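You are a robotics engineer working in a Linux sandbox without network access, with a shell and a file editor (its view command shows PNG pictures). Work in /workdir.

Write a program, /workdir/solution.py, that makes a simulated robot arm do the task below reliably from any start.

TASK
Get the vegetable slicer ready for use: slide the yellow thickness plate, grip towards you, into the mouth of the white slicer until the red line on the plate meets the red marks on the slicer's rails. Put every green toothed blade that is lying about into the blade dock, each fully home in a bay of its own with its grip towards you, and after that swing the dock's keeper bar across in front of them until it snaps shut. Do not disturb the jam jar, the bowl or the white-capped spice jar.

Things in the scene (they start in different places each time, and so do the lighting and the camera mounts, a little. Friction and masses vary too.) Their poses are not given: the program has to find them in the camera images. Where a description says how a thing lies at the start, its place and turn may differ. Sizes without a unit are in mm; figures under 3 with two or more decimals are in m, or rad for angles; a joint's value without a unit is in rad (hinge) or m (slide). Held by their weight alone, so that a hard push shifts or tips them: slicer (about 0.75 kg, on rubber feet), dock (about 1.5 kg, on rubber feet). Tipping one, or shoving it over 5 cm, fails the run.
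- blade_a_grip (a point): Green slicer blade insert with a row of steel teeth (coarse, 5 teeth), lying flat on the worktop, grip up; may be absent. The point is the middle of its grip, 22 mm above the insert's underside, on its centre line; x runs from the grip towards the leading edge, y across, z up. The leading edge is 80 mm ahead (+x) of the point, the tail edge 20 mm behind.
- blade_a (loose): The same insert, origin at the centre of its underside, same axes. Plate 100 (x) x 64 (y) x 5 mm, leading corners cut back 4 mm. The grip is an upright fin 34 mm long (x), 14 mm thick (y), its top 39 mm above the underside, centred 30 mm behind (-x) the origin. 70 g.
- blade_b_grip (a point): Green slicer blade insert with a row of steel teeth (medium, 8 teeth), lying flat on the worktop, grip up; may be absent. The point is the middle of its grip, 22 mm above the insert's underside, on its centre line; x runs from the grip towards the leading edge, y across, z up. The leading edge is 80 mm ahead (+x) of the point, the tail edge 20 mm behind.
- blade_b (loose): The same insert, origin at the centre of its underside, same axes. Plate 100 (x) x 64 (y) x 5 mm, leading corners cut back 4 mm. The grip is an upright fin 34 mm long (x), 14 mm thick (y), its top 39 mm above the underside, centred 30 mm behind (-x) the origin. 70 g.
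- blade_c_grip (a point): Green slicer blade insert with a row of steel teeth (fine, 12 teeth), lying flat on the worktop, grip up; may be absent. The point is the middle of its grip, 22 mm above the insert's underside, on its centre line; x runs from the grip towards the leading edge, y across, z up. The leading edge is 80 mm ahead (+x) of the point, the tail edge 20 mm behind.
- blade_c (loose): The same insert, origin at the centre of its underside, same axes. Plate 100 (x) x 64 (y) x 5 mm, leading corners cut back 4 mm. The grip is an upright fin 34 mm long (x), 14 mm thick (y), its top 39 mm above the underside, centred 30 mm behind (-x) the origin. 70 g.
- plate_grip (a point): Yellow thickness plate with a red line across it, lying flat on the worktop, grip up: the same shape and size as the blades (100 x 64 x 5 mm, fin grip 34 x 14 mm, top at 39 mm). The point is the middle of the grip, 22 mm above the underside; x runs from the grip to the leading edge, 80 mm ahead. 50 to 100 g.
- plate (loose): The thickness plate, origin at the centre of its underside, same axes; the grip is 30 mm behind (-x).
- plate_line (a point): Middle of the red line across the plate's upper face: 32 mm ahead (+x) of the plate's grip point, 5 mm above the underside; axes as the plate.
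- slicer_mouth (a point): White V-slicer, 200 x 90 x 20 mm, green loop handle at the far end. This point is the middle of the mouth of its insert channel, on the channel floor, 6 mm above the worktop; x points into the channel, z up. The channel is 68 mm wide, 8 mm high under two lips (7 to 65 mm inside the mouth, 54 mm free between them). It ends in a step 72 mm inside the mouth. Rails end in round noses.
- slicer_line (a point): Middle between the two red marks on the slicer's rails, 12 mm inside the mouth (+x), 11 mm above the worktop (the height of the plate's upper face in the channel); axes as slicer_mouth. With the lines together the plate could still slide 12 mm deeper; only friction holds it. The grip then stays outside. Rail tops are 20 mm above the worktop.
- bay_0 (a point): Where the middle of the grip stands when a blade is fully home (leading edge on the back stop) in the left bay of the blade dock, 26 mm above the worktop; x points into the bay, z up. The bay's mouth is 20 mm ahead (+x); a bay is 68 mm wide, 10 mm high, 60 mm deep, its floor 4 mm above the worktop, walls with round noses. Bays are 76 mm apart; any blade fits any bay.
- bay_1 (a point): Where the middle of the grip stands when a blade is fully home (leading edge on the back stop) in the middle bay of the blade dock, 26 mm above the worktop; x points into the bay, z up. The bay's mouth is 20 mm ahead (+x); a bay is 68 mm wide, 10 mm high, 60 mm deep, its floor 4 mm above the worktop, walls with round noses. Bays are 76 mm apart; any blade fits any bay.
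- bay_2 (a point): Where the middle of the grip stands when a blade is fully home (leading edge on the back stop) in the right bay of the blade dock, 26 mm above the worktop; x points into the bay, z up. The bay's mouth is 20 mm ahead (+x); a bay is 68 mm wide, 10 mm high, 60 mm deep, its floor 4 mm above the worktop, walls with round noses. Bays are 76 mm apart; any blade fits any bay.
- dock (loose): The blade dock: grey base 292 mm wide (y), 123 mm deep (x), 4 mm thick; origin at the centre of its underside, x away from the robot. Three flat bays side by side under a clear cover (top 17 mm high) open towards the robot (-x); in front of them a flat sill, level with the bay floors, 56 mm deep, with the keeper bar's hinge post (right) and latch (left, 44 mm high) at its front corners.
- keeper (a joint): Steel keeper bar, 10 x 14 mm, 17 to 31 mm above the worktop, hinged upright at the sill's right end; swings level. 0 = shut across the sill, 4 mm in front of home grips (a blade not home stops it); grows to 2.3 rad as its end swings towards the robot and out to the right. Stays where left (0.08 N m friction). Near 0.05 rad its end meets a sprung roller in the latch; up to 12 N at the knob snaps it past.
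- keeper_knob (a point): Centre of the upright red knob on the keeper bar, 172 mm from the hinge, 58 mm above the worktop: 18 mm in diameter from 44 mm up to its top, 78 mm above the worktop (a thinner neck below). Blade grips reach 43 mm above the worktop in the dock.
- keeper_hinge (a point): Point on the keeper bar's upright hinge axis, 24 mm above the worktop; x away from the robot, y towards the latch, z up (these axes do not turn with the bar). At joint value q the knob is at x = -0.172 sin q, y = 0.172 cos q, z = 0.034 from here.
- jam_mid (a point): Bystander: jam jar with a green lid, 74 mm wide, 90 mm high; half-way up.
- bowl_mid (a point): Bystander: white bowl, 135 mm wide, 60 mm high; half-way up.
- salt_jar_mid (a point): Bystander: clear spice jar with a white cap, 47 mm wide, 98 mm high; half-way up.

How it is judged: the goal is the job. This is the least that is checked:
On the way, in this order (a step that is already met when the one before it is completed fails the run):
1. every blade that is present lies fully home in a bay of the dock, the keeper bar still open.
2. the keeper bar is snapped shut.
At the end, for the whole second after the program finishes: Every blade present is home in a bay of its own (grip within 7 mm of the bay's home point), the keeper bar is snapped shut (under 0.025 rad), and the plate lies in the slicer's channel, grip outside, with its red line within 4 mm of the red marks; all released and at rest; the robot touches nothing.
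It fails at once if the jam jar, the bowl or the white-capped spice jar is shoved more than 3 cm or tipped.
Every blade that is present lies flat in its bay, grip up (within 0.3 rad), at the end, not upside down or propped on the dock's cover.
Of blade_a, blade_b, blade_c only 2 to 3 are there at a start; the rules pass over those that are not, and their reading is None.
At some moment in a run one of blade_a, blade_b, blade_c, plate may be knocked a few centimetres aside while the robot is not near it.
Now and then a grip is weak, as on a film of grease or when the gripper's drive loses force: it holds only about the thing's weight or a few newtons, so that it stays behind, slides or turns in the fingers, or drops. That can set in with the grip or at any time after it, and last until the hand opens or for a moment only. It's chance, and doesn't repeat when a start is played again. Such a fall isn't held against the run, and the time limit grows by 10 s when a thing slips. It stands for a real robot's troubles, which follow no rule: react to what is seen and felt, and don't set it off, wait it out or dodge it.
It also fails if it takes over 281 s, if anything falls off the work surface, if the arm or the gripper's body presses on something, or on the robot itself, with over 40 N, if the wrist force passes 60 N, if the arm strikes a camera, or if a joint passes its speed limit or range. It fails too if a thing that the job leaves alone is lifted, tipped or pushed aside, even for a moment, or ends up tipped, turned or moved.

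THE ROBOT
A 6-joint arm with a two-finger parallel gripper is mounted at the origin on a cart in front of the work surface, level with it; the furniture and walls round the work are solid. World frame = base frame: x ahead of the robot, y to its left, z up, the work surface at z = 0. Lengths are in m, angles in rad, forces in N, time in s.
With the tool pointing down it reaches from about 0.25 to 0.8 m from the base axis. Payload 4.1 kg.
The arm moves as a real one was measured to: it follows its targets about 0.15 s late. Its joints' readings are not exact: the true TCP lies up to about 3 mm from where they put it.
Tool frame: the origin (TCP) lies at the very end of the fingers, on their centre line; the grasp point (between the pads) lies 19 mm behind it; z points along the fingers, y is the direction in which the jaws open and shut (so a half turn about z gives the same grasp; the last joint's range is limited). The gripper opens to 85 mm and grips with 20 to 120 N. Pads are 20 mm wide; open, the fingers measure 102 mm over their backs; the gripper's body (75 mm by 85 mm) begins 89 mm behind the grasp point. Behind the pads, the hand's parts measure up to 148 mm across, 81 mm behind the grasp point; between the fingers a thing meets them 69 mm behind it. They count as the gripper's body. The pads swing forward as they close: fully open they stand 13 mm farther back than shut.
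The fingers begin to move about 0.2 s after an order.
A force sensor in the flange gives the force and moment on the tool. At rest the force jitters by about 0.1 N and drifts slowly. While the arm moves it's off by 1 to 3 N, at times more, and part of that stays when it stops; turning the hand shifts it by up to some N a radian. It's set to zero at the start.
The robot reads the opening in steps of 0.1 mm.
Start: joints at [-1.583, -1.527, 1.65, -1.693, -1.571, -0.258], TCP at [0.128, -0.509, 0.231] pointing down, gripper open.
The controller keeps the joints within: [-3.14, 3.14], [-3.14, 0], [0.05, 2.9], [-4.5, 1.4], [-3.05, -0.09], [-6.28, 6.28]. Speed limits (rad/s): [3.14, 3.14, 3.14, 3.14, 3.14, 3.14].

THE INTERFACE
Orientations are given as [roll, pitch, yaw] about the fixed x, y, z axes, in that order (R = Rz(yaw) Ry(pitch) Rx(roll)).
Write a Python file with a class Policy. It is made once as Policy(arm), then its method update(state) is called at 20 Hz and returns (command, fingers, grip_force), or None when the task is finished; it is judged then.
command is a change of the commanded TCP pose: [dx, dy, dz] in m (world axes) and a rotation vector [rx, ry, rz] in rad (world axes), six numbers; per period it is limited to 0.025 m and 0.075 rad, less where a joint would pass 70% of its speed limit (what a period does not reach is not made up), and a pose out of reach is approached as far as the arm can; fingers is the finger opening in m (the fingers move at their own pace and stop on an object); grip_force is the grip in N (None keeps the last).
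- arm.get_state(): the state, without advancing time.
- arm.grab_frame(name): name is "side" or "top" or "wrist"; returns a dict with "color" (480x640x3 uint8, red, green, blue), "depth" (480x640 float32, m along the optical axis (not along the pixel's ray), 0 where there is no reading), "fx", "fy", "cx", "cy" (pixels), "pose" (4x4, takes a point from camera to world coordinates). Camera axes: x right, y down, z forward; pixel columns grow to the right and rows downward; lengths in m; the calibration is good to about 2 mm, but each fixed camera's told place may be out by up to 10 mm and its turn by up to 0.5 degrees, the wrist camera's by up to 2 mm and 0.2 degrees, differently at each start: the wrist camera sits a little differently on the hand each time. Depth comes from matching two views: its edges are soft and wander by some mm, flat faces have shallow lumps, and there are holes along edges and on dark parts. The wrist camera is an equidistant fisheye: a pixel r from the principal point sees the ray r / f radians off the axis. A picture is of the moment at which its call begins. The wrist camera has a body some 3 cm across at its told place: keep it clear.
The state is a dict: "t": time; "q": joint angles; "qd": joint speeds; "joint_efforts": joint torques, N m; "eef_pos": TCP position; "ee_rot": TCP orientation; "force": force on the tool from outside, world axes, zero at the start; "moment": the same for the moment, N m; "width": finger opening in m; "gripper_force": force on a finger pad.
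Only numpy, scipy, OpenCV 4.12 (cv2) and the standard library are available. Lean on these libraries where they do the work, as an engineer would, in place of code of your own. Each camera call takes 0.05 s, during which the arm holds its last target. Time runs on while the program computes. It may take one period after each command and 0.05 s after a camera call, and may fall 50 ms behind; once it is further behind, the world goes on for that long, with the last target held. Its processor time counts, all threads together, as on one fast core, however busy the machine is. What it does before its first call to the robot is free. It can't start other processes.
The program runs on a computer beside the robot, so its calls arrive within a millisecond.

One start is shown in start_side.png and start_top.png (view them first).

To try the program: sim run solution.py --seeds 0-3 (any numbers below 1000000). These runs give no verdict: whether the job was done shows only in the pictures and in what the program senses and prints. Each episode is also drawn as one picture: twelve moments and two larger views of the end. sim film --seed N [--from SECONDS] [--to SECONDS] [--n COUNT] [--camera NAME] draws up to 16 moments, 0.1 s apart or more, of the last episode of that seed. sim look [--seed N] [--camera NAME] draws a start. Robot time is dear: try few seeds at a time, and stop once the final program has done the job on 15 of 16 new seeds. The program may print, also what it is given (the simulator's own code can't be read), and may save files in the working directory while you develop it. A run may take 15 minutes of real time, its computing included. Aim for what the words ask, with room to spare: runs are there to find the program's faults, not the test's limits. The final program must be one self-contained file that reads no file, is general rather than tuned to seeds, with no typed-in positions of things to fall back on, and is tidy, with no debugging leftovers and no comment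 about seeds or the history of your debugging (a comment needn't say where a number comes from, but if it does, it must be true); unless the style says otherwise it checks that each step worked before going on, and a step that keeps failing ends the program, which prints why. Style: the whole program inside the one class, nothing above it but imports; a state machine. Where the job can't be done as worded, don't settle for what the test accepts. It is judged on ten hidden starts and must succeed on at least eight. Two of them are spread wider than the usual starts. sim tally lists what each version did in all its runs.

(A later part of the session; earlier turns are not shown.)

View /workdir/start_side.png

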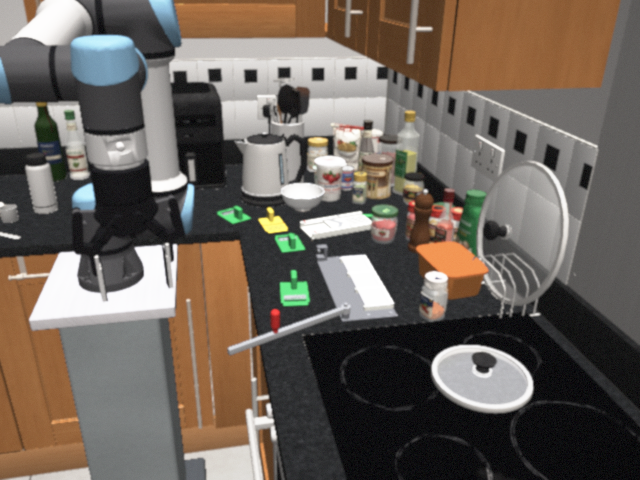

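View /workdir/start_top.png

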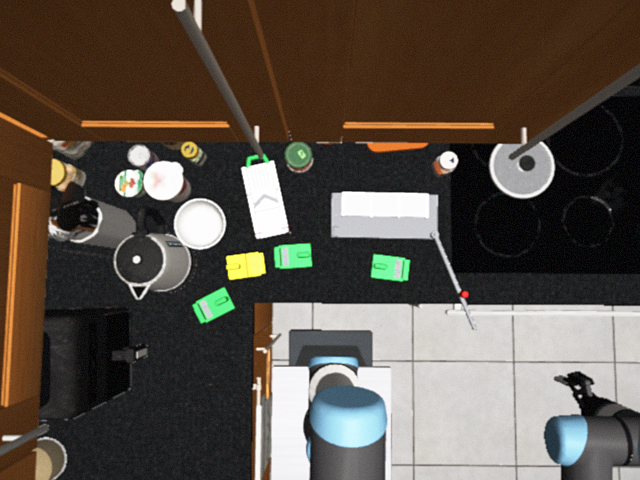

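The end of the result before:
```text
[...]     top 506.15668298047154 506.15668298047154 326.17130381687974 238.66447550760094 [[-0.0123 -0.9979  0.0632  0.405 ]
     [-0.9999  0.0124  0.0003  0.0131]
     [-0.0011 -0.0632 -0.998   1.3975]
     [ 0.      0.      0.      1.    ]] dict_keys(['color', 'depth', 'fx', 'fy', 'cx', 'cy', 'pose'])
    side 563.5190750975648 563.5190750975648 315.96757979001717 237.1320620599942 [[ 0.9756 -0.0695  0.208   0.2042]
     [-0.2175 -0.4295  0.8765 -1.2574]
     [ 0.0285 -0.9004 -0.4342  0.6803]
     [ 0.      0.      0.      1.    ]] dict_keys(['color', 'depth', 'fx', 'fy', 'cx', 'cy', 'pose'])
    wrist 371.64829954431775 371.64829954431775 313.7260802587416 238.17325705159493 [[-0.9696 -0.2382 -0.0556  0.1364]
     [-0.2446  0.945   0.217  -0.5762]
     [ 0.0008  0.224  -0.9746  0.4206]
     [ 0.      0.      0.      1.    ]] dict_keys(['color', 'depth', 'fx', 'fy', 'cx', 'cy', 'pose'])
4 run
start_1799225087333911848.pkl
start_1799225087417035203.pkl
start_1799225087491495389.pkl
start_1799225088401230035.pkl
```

```bash
cd /workdir; cat > util.py <<'E'
import numpy as np, cv2, pickle, glob
from scipy.spatial.transform import Rotation as Rot
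np.set_printoptions(precision=4,suppress=True,linewidth=160)
def rays(f,fish):
    v,u=np.mgrid[:480,:640]
    x=(u-f['cx'])/f['fx'];y=(v-f['cy'])/f['fy']
    if fish:
        r=np.hypot(x,y)+1e-9;k=np.tan(r)/r;x=x*k;y=y*k
    return np.dstack([x,y,np.ones_like(x)])
def cloud(f,fish):
    P=rays(f,fish)*f['depth'][...,None]
    return P@f['pose'][:3,:3].T+f['pose'][:3,3]
def proj(f,P,fish):
    c=(P-f['pose'][:3,3])@f['pose'][:3,:3]
    if fish:
        r=np.hypot(c[...,0],c[...,1])+1e-12;k=np.arctan2(r,c[...,2])/r
    else: k=1/c[...,2]
    return np.stack([f['cx']+f['fx']*k*c[...,0],f['cy']+f['fy']*k*c[...,1]],-1)
def ortho(f,fish,x0,x1,y0,y1,z,res):
    xs=np.arange(x1,x0,-res);ys=np.arange(y1,y0,-res)
    X,Y=np.meshgrid(xs,ys,indexing='ij')
    uv=proj(f,np.dstack([X,Y,np.full_like(X,z)]),fish).astype(np.float32)
    return cv2.remap(f['color'],uv[...,0],uv[...,1],cv2.INTER_CUBIC)[...,::-1].copy()
def hcol(z,lo,hi,valid):
    im=cv2.applyColorMap((np.clip((z-lo)/(hi-lo),0,1)*255).astype(np.uint8),cv2.COLORMAP_TURBO);im[~valid]=0;return im
E
python3 -c "
from util import *
fs=sorted(glob.glob('d/start*'))
st,fr=pickle.load(open(fs[0],'rb'))
R=Rot.from_euler('xyz',st['ee_rot']).as_matrix()
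T=np.eye(4);T[:3,:3]=R;T[:3,3]=st['eef_pos']
print(R);print(np.linalg.inv(T)@fr['wrist']['pose'])
f=fr['top'];P=cloud(f,0)
o=ortho(f,0,0.1,0.85,-0.5,0.7,0,0.001)
for x in np.arange(0.1,0.85,0.1): cv2.putText(o,'%.1f'%x,(0,int((0.85-x)*1000)),0,0.5,(0,255,255))
for y in np.arange(-0.5,0.7,0.1): cv2.putText(o,'|%.1f'%y,(int((0.7-y)*1000),740),0,0.5,(0,255,255))
cv2.imwrite('pics/a.png',o)
S=cloud(fr['side'],0)
cv2.imwrite('pics/b.png',np.vstack([np.hstack([hcol(P[...,2],-0.02,0.06,f['depth']>0),hcol(P[...,2],0,1,f['depth']>0)]),np.hstack([hcol(S[...,2],0,0.7,fr['side']['depth']>0),hcol(S[...,0],0.3,1,fr['side']['depth']>0)])]))
for u,v in [(400,135),(200,135),(520,135),(255,140),(30,250),(45,250),(150,260),(100,360),(80,220)]: print(u,v,P[v,u])
for u,v in [(455,80),(500,80),(415,60),(350,35),(250,30)]: print(u,v,S[v,u])
"
```

View /workdir/pics/a.png

View /workdir/pics/b.png

```text
[[ 0.2433 -0.9699 -0.    ]
 [-0.9699 -0.2433  0.0001]
 [-0.0001 -0.     -1.    ]]
[[ 0.0013 -0.9746 -0.2238  0.067 ]
 [ 1.      0.001   0.0011  0.0079]
 [-0.0008 -0.2239  0.9746 -0.1895]
 [ 0.      0.      0.      1.    ]]
400 135 [ 0.6361 -0.1175  0.5371]
200 135 [0.6387 0.2244 0.5657]
520 135 [ 0.6158 -0.3067  0.5867]
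255 140 [0.6169 0.1264 0.6022]
30 250 [0.4527 0.5097 0.5655]
45 250 [0.4554 0.5112 0.5183]
150 260 [0.4468 0.4349 0.2117]
100 360 [0.2234 0.5345 0.2502]
80 220 [0.5384 0.5695 0.2761]
455 80 [ 0.674  -0.3484  0.5262]
500 80 [ 0.7619 -0.3426  0.5211]
415 60 [ 0.6319 -0.2689  0.5514]
350 35 [0.6315 0.1561 0.5609]
250 30 [0.425  0.5021 0.5546]
```

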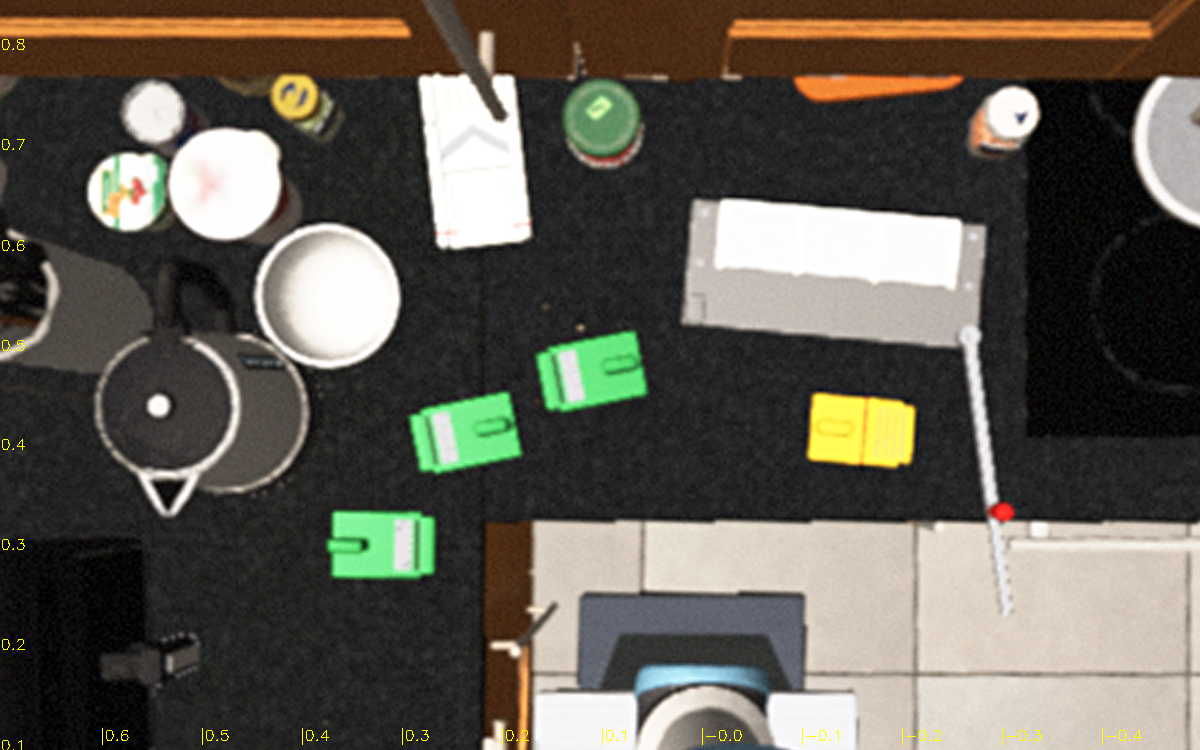

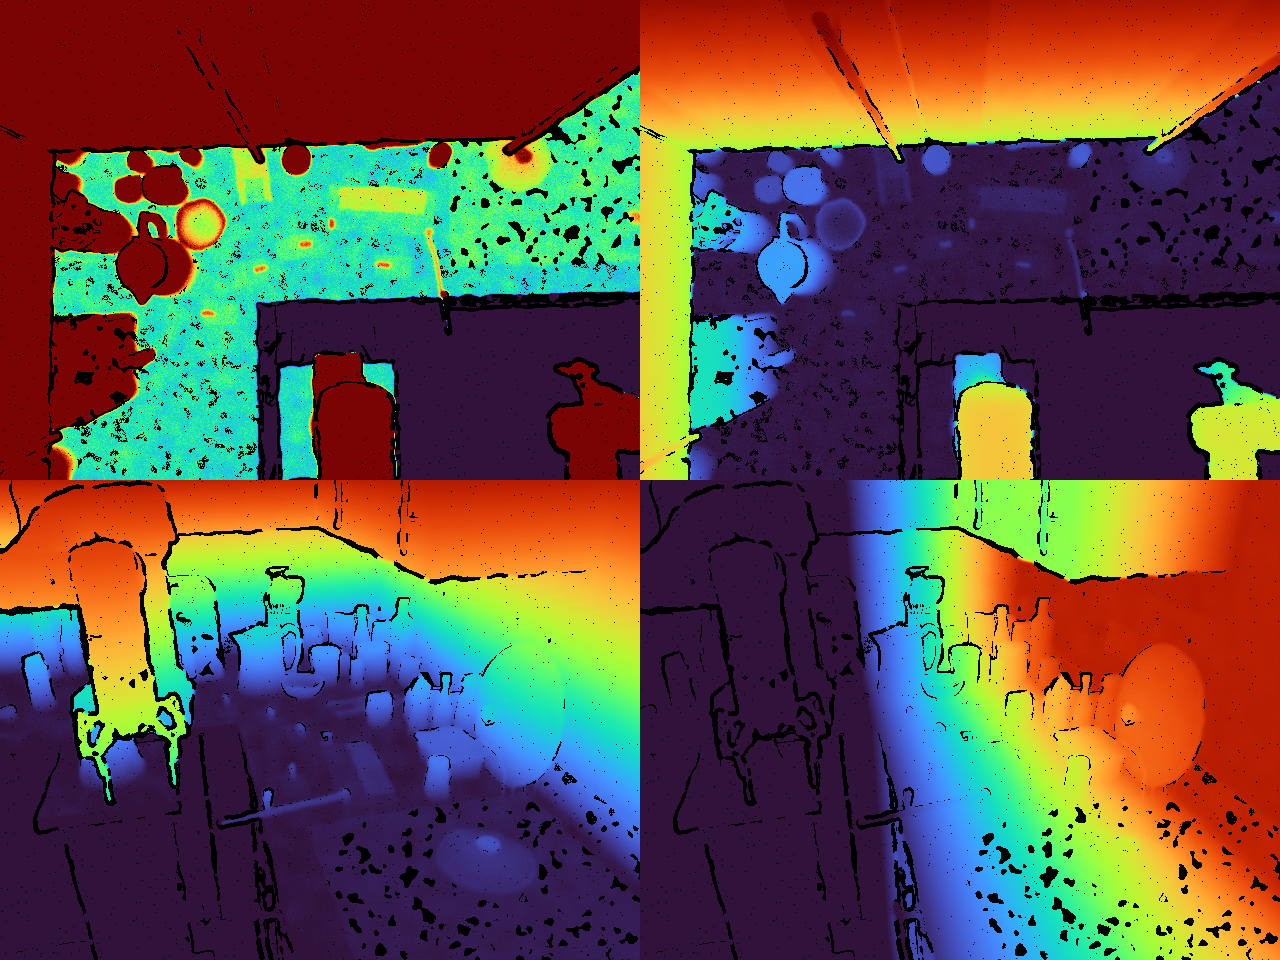

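```bash
cd /workdir; cat > probe1.py <<'E'
import numpy as np, pickle
from scipy.spatial.transform import Rotation as Rot
class Policy:
    def __init__(s, arm):
        s.arm=arm; s.g=None; s.w=0.085; s.log=[]; s.fr={}
    def update(s, st):
        s.st=st
        if s.g is None:
            s.p=st['eef_pos'].copy(); s.R=Rot.from_euler('xyz',st['ee_rot']); s.g=s.run()
        s.log.append((st,s.p.copy()))
        c=next(s.g,None)
        if c is None:
            pickle.dump((s.log,s.fr),open('/workdir/d/p1.pkl','wb')); return None
        return c,s.w,60
    def move(s,p,yaw,v=0.25,wait=12):
        p=np.array(p);R=Rot.from_euler('xyz',[np.pi,0,yaw])
        d=p-s.p;r=(R*s.R.inv()).as_rotvec()
        n=int(max(np.linalg.norm(d)/v,np.linalg.norm(r)/0.8,0.2)*1.5*20)+1
        u=np.linspace(0,1,n+1);u=np.diff(u*u*(3-2*u))
        for k in u:
            s.p=s.p+d*k
            yield np.r_[d*k,r*k]
        s.R=R
        for i in range(wait): yield np.zeros(6)
        print('err',(s.st['eef_pos']-p).round(5),(Rot.from_euler('xyz',s.st['ee_rot'])*R.inv()).as_rotvec().round(4),s.st['force'].round(2))
    def snap(s,n): s.fr[n]=(s.arm.get_state(),s.arm.grab_frame('wrist'))
    def run(s):
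        s.w=0.04
        yield from s.move([0.40,-0.2,0.2],0,wait=0)
        yield from s.move([0.40,-0.13,0.12],0); s.snap('dock_hi')
        yield from s.move([0.47,-0.13,0.07],0); s.snap('dock')
        yield from s.move([0.51,0.20,0.07],0.1); s.snap('slicer')
        yield from s.move([0.473,0.085,0.07],1.76); s.snap('blade')
        yield from s.move([0.473,0.085,0.010],1.76,v=0.08); s.snap('blade_lo')
        s.w=0
        for i in range(20): yield np.zeros(6)
        s.snap('held0'); print(s.st['width'],s.st['gripper_force'],s.st['force'])
        yield from s.move([0.473,0.085,0.06],1.76,v=0.08); s.snap('held1')
        yield from s.move([0.47,-0.13,0.06],-0.07); s.snap('held2')
        yield from s.move([0.49,0.20,0.06],0.1); s.snap('held3')
E
sim run probe1.py --seeds 2; python3 -c "
from util import *
log,fr=pickle.load(open('d/p1.pkl','rb'))
ims=[f['color'][...,::-1] for s,f in fr.values()]
cv2.imwrite('pics/a.png',np.vstack([np.hstack(ims[3*r:3*r+3]) for r in range(3)]))
ims=[hcol(cloud(f,1)[...,2],-0.01,0.05,f['depth']>0) for s,f in fr.values()]
cv2.imwrite('pics/b.png',np.vstack([np.hstack(ims[3*r:3*r+3]) for r in range(3)]))
for s in sorted(glob.glob('d/start*')): print(pickle.load(open(s,'rb'))[1]['top']['pose'][:3,3])
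"
```

View /workdir/pics/a.png

View /workdir/pics/b.png

```text
seed 2: ran (23.95 s)
  peaks (forces smoothed over 0.04 s; joint_speed as a share of its limit): {'wrist_N': 7.2, 'joint_speed': 0.28}
  printed:
    err [-0.00341 -0.00392  0.00044] [-0.     -0.0001 -0.0168] [-0.43  1.75 -0.32]
    err [-1.e-05 -1.e-05  1.e-05] [ 0. -0.  0.] [-0.27  1.42  0.74]
    err [-2.e-05  0.e+00 -0.e+00] [ 0.  0. -0.] [-0.63  2.03  0.29]
    err [-0.e+00 -1.e-05  1.e-05] [-0. -0.  0.] [-1.03  1.85  0.16]
    err [-1.e-05 -0.e+00  1.e-05] [-0. -0.  0.] [-2.36  1.59 -0.12]
    err [-2.e-05 -1.e-05 -0.e+00] [0. 0. 0.] [-2.96  1.47  0.47]
    0.010873 60.21744668483734 [-2.93030398  1.47038766  5.17080527]
    err [-6.e-05 -1.e-05 -5.e-05] [ 0.      0.0002 -0.    ] [-2.99  1.56 -0.63]
    err [-5.e-05  2.e-05 -5.e-05] [ 0.0001  0.0001 -0.    ] [-0.16  2.14 -0.84]
    err [-6.e-05 -2.e-05 -5.e-05] [-0.      0.0002 -0.    ] [-0.61  1.64 -0.61]
seed 2 drawn, picture: /workdir/pics/film_5_2.png
1 run
[0.3902 0.0133 1.4035]
[0.4004 0.0227 1.3701]
[0.405  0.0131 1.3975]
[0.4056 0.0319 1.3778]
```

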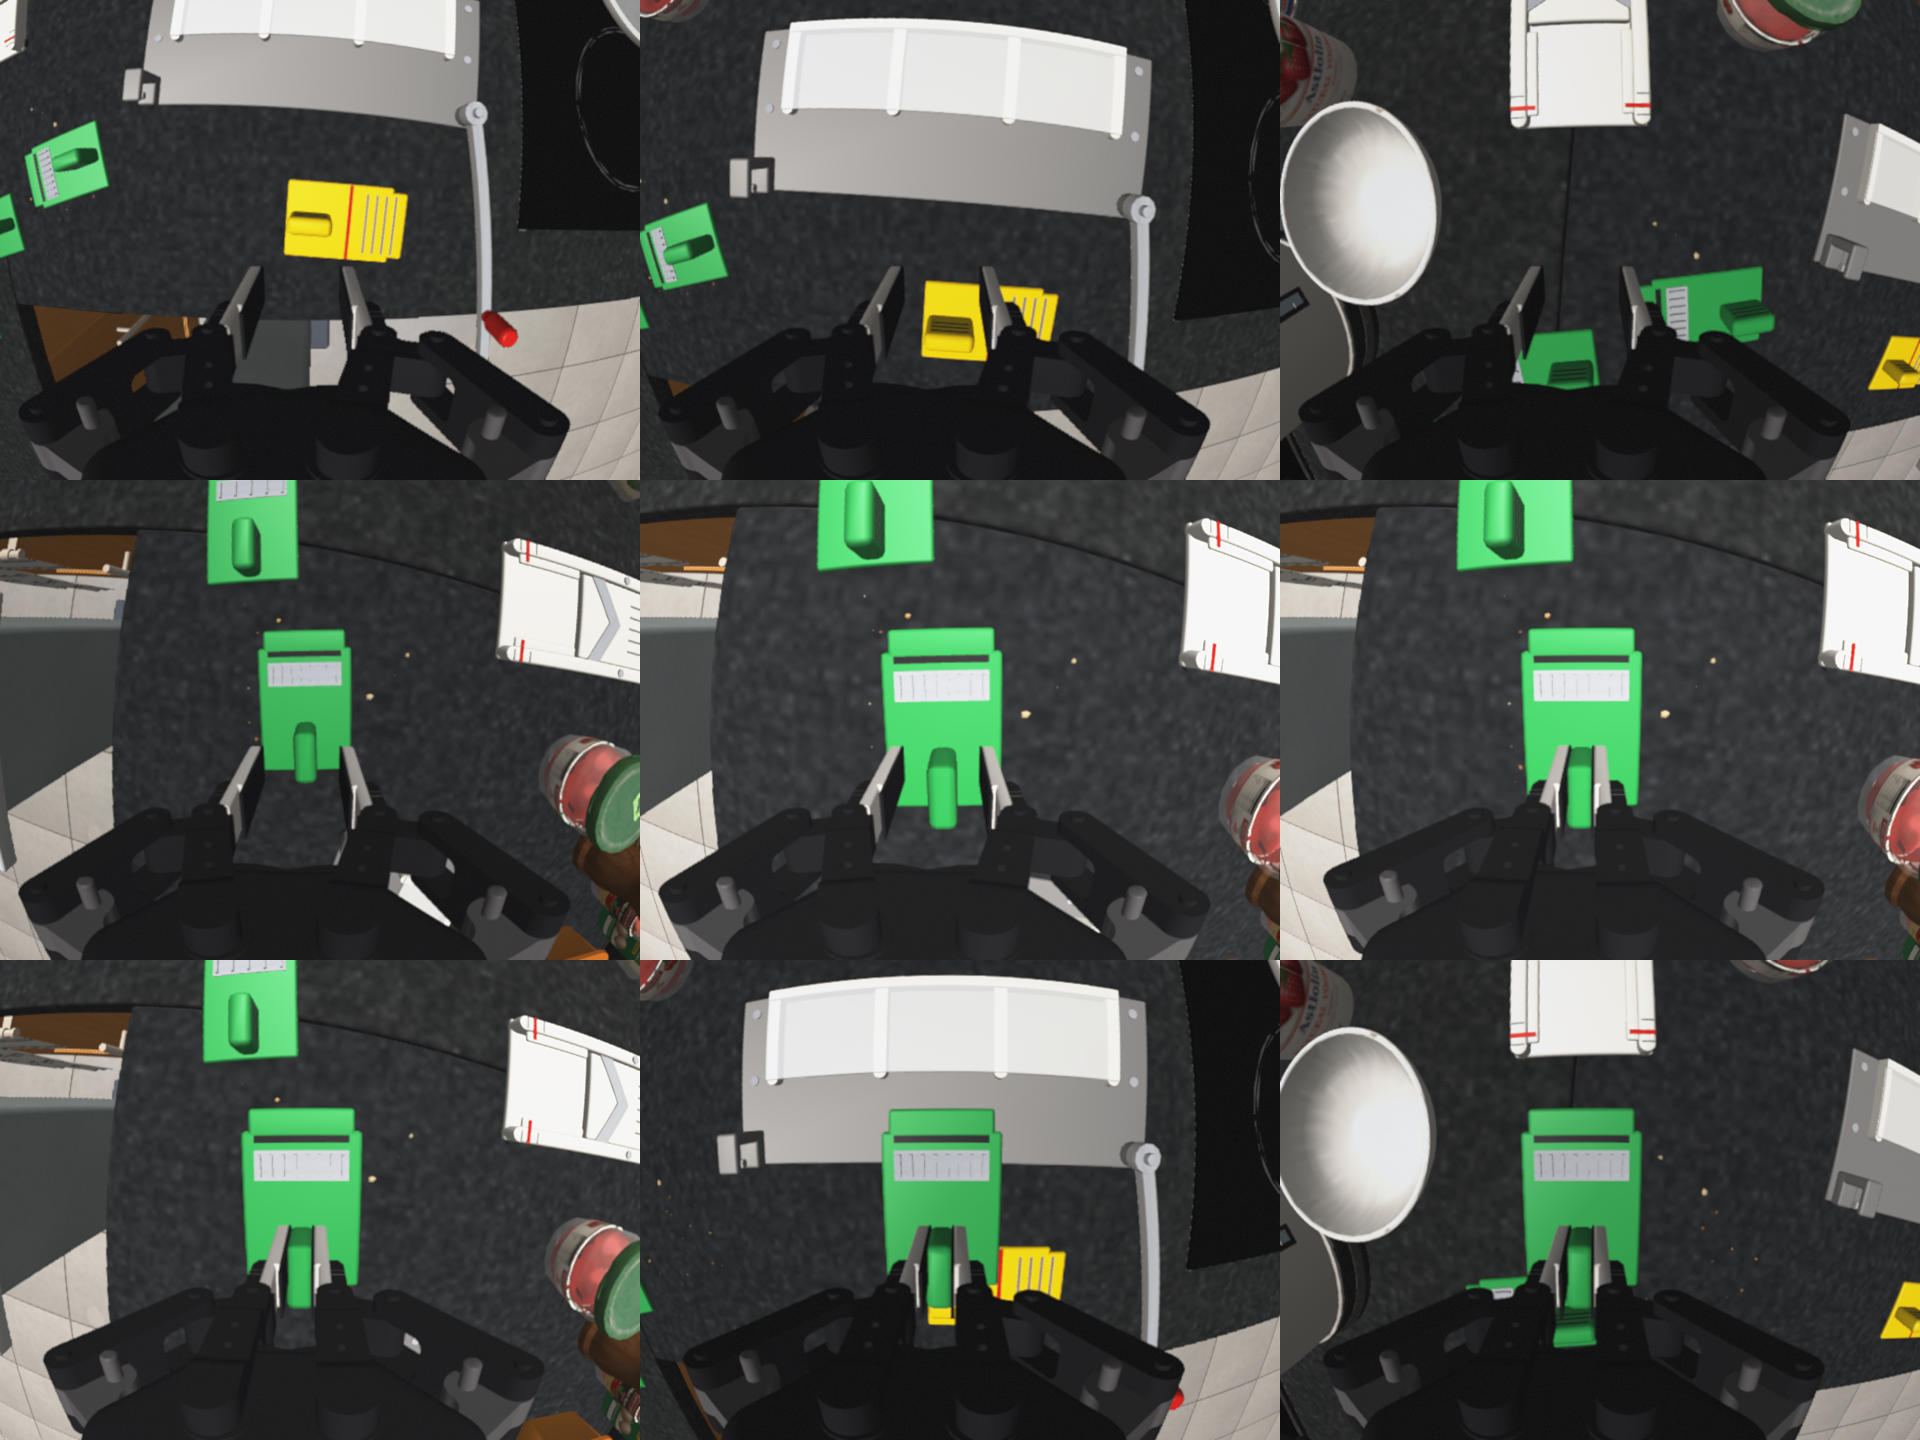

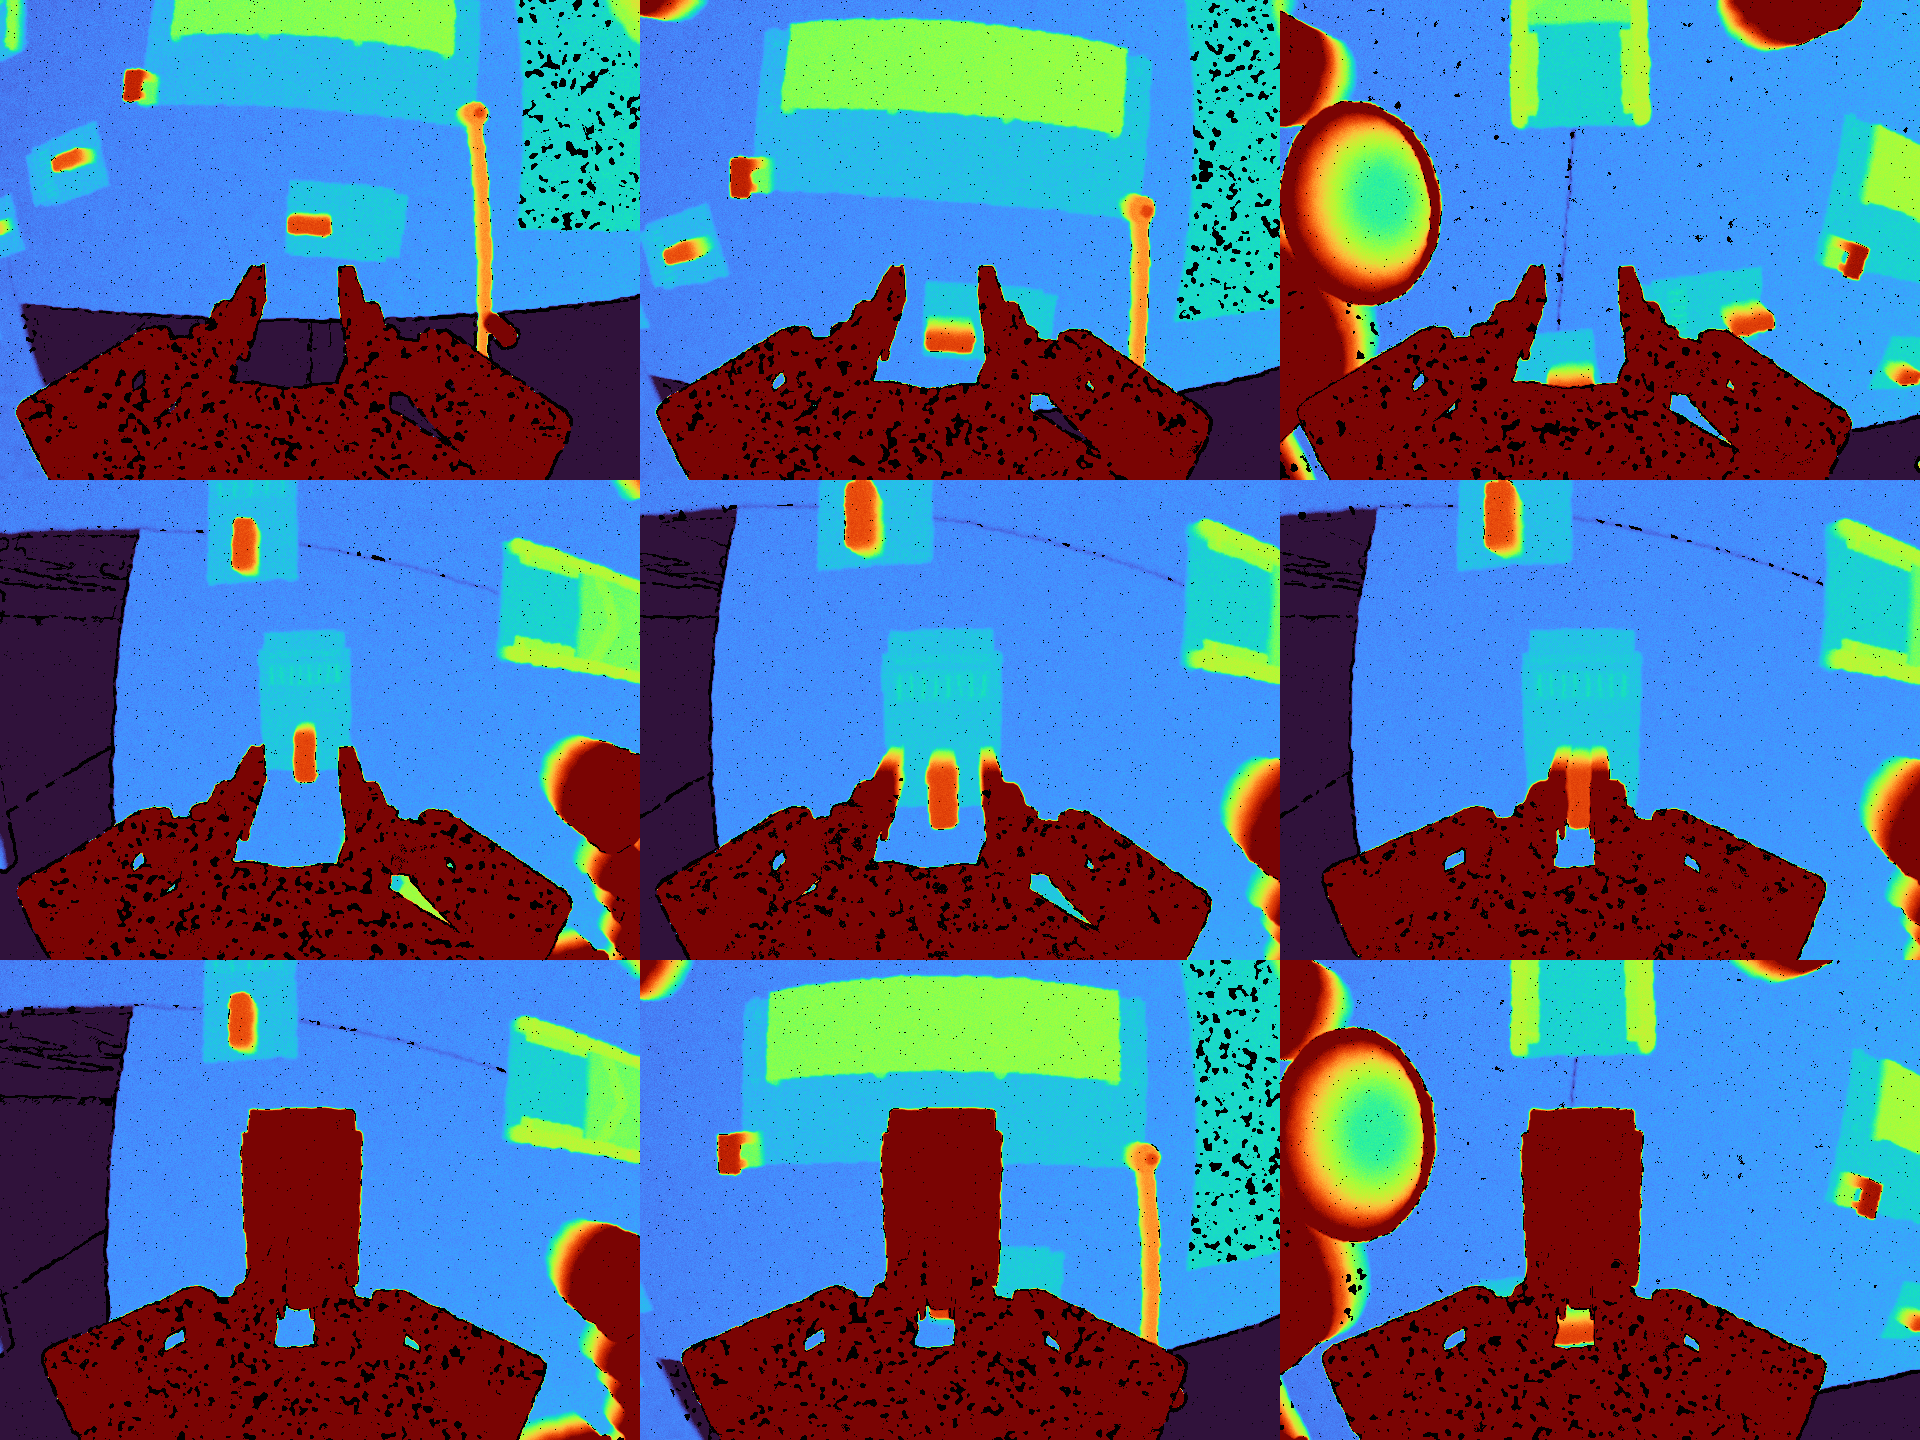

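```bash
cd /workdir; cat >> util.py <<'E'
def lortho(f,pose,x0,x1,y0,y1,z,res,fish=1,grid=0.01):
    xs=np.arange(x1,x0,-res);ys=np.arange(y1,y0,-res)
    X,Y=np.meshgrid(xs,ys,indexing='ij');c,s=np.cos(pose[2]),np.sin(pose[2])
    uv=proj(f,np.dstack([pose[0]+c*X-s*Y,pose[1]+s*X+c*Y,np.full_like(X,z)]),fish).astype(np.float32)
    o=cv2.remap(f['color'],uv[...,0],uv[...,1],cv2.INTER_CUBIC)[...,::-1].copy()
    h=cv2.remap(hcol(cloud(f,fish)[...,2],-0.005,0.045,f['depth']>0),uv[...,0],uv[...,1],cv2.INTER_NEAREST)
    for im in (o,h):
      for x in np.arange(np.ceil(x0/grid)*grid,x1,grid):
        for y in np.arange(np.ceil(y0/grid)*grid,y1,grid): cv2.circle(im,(int(round((y1-y)/res)),int(round((x1-x)/res))),1,(255,0,255),-1)
        cv2.putText(im,'%d'%round(x*1000),(0,int((x1-x)/res)+4),0,0.4,(0,255,255))
      for y in np.arange(np.ceil(y0/grid/2)*grid*2,y1,2*grid): cv2.putText(im,'%d'%round(y*1000),(int((y1-y)/res)-8,12),0,0.4,(0,255,255))
    return o,h
E
python3 -c "
from util import *
log,fr=pickle.load(open('d/p1.pkl','rb'))
for n,(s,f) in fr.items():
    P=cloud(f,1);m=(abs(P[...,2])<0.0025)&(f['depth']>0);Q=P[m];c=f['pose'][:2,3]
    A=np.c_[Q[:,:2]-c,np.ones(len(Q))];k=np.linalg.lstsq(A,Q[:,2],rcond=None)[0];print(n,k*1000,np.std(A@k-Q[:,2]))
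a=lortho(fr['slicer'][1],(0.602,0.216,0.1),-0.02,0.1,-0.06,0.06,0.020,0.00025)
b=lortho(fr['held1'][1],(0.473,0.085,1.76),-0.03,0.09,-0.06,0.06,0.055,0.00025)
cv2.imwrite('pics/a.png',np.hstack([x[:480,:480] for x in a+b]))
a=lortho(fr['dock'][1],(0.572,-0.133,-0.07),-0.09,0.08,-0.18,0.18,0.004,0.0003)
b=lortho(fr['dock'][1],(0.572,-0.133,-0.07),-0.09,0.08,-0.18,0.18,0.017,0.0003)
cv2.imwrite('pics/b.png',np.vstack([a[0],b[0],b[1]]))
t=np.array([l[0]['t'] for l in log]);F=np.array([l[0]['force'] for l in log]);W=[l[0]['width'] for l in log]
for i in range(200,330,2): print(round(t[i],2),F[i].round(2),log[i][0]['eef_pos'],log[i][1],W[i],round(log[i][0]['gripper_force'],1))
"
```

View /workdir/pics/a.png

View /workdir/pics/b.png

```text
dock_hi [-1.8839 -5.0619  0.8808] 0.0007223150174027407
dock [-1.6422 -5.1898  1.0569] 0.0006684520692150699
slicer [ 0.4897 -4.0716  1.286 ] 0.0006352883012082578
blade [ 2.9372 -4.0654  0.8772] 0.0006921434659792144
blade_lo [ 2.9277 -4.3661  0.9195] 0.0006662316175855106
held0 [ 2.8249 -4.2957  0.8807] 0.0006655808976364124
held1 [ 2.9707 -4.0489  0.8872] 0.0006878079979448448
held2 [-1.6667 -5.0759  1.0695] 0.0006568436834865661
held3 [ 1.0409 -4.2791  1.2706] 0.0006098565259046178
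10.15 [-2.75  2.01 -0.32] [0.479  0.1033 0.0701] [0.4771 0.0977 0.07  ] 0.039955000000000004 0.0
10.25 [-2.63  1.11 -0.07] [0.4777 0.0994 0.07  ] [0.476  0.0943 0.07  ] 0.039955000000000004 0.0
10.35 [-2.79  1.92 -0.25] [0.4765 0.0959 0.07  ] [0.475  0.0914 0.07  ] 0.039955000000000004 0.0
10.45 [-2.76  2.02 -0.18] [0.4755 0.0928 0.07  ] [0.4743 0.0889 0.07  ] 0.039955000000000004 0.0
10.55 [-2.49  2.09 -0.21] [0.4747 0.0901 0.07  ] [0.4737 0.0871 0.07  ] 0.039955000000000004 0.0
10.65 [-2.19  2.09 -0.28] [0.474 0.088 0.07 ] [0.4732 0.0858 0.07  ] 0.039955000000000004 0.0
10.75 [-2.41  1.89 -0.36] [0.4735 0.0865 0.07  ] [0.473  0.0851 0.07  ] 0.039955000000000004 0.0
10.85 [-2.82  1.32  0.03] [0.4732 0.0855 0.07  ] [0.473 0.085 0.07 ] 0.039955000000000004 0.0
10.95 [-2.64  1.45 -0.  ] [0.4731 0.0851 0.07  ] [0.473 0.085 0.07 ] 0.039955000000000004 0.0
11.05 [-2.56  1.54 -0.16] [0.473 0.085 0.07 ] [0.473 0.085 0.07 ] 0.039955000000000004 0.0
11.15 [-2.57  1.44 -0.48] [0.473 0.085 0.07 ] [0.473 0.085 0.07 ] 0.039955000000000004 0.0
11.25 [-2.76  1.79 -0.33] [0.473 0.085 0.07 ] [0.473 0.085 0.07 ] 0.039955000000000004 0.0
11.35 [-2.46  1.55  0.13] [0.473 0.085 0.07 ] [0.473 0.085 0.07 ] 0.039955000000000004 0.0
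11.5 [-2.8   1.27  0.06] [0.473 0.085 0.07 ] [0.473  0.085  0.0697] 0.039955000000000004 0.0
11.6 [-2.85  1.63  0.16] [0.473  0.085  0.0697] [0.473  0.085  0.0672] 0.039955000000000004 0.0
11.7 [-2.75  1.49  0.44] [0.4731 0.085  0.0679] [0.473  0.085  0.0627] 0.039955000000000004 0.0
11.8 [-3.12  1.74  1.04] [0.4731 0.085  0.0643] [0.473  0.085  0.0567] 0.039955000000000004 0.0
11.9 [-2.98  1.25  1.13] [0.4731 0.085  0.059 ] [0.473  0.085  0.0496] 0.039955000000000004 0.0
12.0 [-2.6   1.06  0.88] [0.4731 0.085  0.0525] [0.473 0.085 0.042] 0.039955000000000004 0.0
12.1 [-2.88  1.69  0.13] [0.4731 0.085  0.0452] [0.473  0.085  0.0342] 0.039955000000000004 0.0
12.2 [-2.61  0.92  0.52] [0.4731 0.085  0.0376] [0.473  0.085  0.0267] 0.039955000000000004 0.0
12.3 [-2.6   1.41  0.62] [0.473  0.085  0.0301] [0.473  0.085  0.0201] 0.039955000000000004 0.0
12.4 [-2.87  1.67  0.64] [0.473  0.085  0.0232] [0.473  0.085  0.0148] 0.039955000000000004 0.0
12.5 [-2.51  0.58 -0.14] [0.473  0.085  0.0174] [0.473  0.085  0.0113] 0.039955000000000004 0.0
12.6 [-3.24  0.93 -0.26] [0.473  0.085  0.0133] [0.473 0.085 0.01 ] 0.039955000000000004 0.0
12.7 [-2.81  0.76  0.76] [0.4729 0.085  0.011 ] [0.473 0.085 0.01 ] 0.039955000000000004 0.0
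12.8 [-2.7   1.61  0.36] [0.4729 0.085  0.0103] [0.473 0.085 0.01 ] 0.039955000000000004 0.0
12.9 [-3.    1.43  0.51] [0.473  0.085  0.0101] [0.473 0.085 0.01 ] 0.039955000000000004 0.0
13.0 [-2.73  1.11  0.49] [0.473 0.085 0.01 ] [0.473 0.085 0.01 ] 0.039955000000000004 0.0
13.1 [-3.02  1.37  0.77] [0.473 0.085 0.01 ] [0.473 0.085 0.01 ] 0.039955000000000004 0.0
13.2 [-2.96  1.47  0.47] [0.473 0.085 0.01 ] [0.473 0.085 0.01 ] 0.039955000000000004 0.0
13.35 [-3.16  1.13  0.32] [0.473 0.085 0.01 ] [0.473 0.085 0.01 ] 0.039955000000000004 0.0
13.45 [-3.23  1.19  0.5 ] [0.473 0.085 0.01 ] [0.473 0.085 0.01 ] 0.039955000000000004 0.0
13.55 [-2.96  1.2   0.26] [0.473 0.085 0.01 ] [0.473 0.085 0.01 ] 0.026593000000000002 0.0
13.65 [-3.32  1.15  8.91] [0.4731 0.085  0.0101] [0.473 0.085 0.01 ] 0.012052000000000002 37.2
13.75 [-3.24  1.62  5.46] [0.4733 0.085  0.0103] [0.473 0.085 0.01 ] 0.010873 60.2
13.85 [-3.37  1.23  5.33] [0.4733 0.085  0.0103] [0.473 0.085 0.01 ] 0.010873 60.2
13.95 [-3.21  1.42  5.  ] [0.4733 0.085  0.0103] [0.473 0.085 0.01 ] 0.010873 60.2
14.05 [-2.8   1.49  5.4 ] [0.4733 0.085  0.0103] [0.473 0.085 0.01 ] 0.010873 60.2
14.15 [-3.17  1.48  5.08] [0.4733 0.085  0.0103] [0.473 0.085 0.01 ] 0.010873 60.2
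14.25 [-2.93  1.47  5.17] [0.4733 0.085  0.0103] [0.473 0.085 0.01 ] 0.010873 60.2
14.4 [-1.99  1.17  1.21] [0.4732 0.085  0.0103] [0.473  0.085  0.0115] 0.010873 59.8
14.5 [-2.81  1.02 -1.03] [0.4729 0.085  0.0112] [0.473  0.085  0.0157] 0.010873 59.6
14.6 [-2.82  1.8  -0.94] [0.4729 0.085  0.0143] [0.473  0.085  0.0218] 0.010873 59.6
14.7 [-2.63  1.33 -1.07] [0.4729 0.085  0.0195] [0.473  0.085  0.0291] 0.010873 59.6
14.8 [-3.43  1.27 -1.32] [0.4729 0.085  0.0261] [0.473 0.085 0.037] 0.010873 59.6
14.9 [-2.83  1.46 -1.12] [0.473  0.085  0.0336] [0.473  0.085  0.0446] 0.010873 59.6
15.0 [-3.33  1.53 -0.95] [0.473  0.085  0.0412] [0.473  0.085  0.0514] 0.010873 59.6
15.1 [-3.89  2.11 -0.74] [0.473  0.085  0.0482] [0.473  0.085  0.0567] 0.010873 59.6
15.2 [-2.63  2.02 -1.06] [0.473  0.085  0.0539] [0.473  0.085  0.0596] 0.010873 59.6
15.3 [-2.84  1.73 -0.73] [0.4731 0.085  0.0578] [0.473 0.085 0.06 ] 0.010873 59.6
15.4 [-2.71  1.55 -0.48] [0.473  0.085  0.0594] [0.473 0.085 0.06 ] 0.010873 59.6
15.5 [-2.85  1.83 -0.56] [0.473  0.085  0.0598] [0.473 0.085 0.06 ] 0.010873 59.6
15.6 [-3.07  1.57 -0.81] [0.473  0.085  0.0599] [0.473 0.085 0.06 ] 0.010873 59.6
15.7 [-2.67  1.61 -0.72] [0.4729 0.085  0.0599] [0.473 0.085 0.06 ] 0.010873 59.6
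15.8 [-2.72  1.69 -0.66] [0.473 0.085 0.06 ] [0.473 0.085 0.06 ] 0.010873 59.6
15.95 [-2.86  1.56 -0.78] [0.473 0.085 0.06 ] [0.473  0.0849 0.06  ] 0.010873 59.6
16.05 [-2.94  1.75 -0.7 ] [0.4729 0.0849 0.06  ] [0.473  0.0838 0.06  ] 0.010873 59.6
16.15 [-2.95  1.59 -1.09] [0.4729 0.0841 0.06  ] [0.473  0.0818 0.06  ] 0.010873 59.7
16.25 [-2.7   1.69 -0.87] [0.4729 0.0825 0.06  ] [0.4729 0.0788 0.06  ] 0.010873 59.7
16.35 [-2.16  1.98 -0.29] [0.4729 0.0799 0.06  ] [0.4729 0.075  0.06  ] 0.010873 59.7
16.45 [-2.79  2.05 -1.  ] [0.4728 0.0765 0.06  ] [0.4728 0.0703 0.06  ] 0.010873 59.7
16.55 [-2.44  1.67 -0.69] [0.4728 0.0722 0.06  ] [0.4727 0.065  0.06  ] 0.010873 59.7
16.65 [-2.44  1.91 -0.63] [0.4727 0.0672 0.0599] [0.4726 0.0589 0.06  ] 0.010873 59.7
16.75 [-3.23  1.76 -0.22] [0.4726 0.0614 0.0599] [0.4725 0.0523 0.06  ] 0.010873 59.7
```

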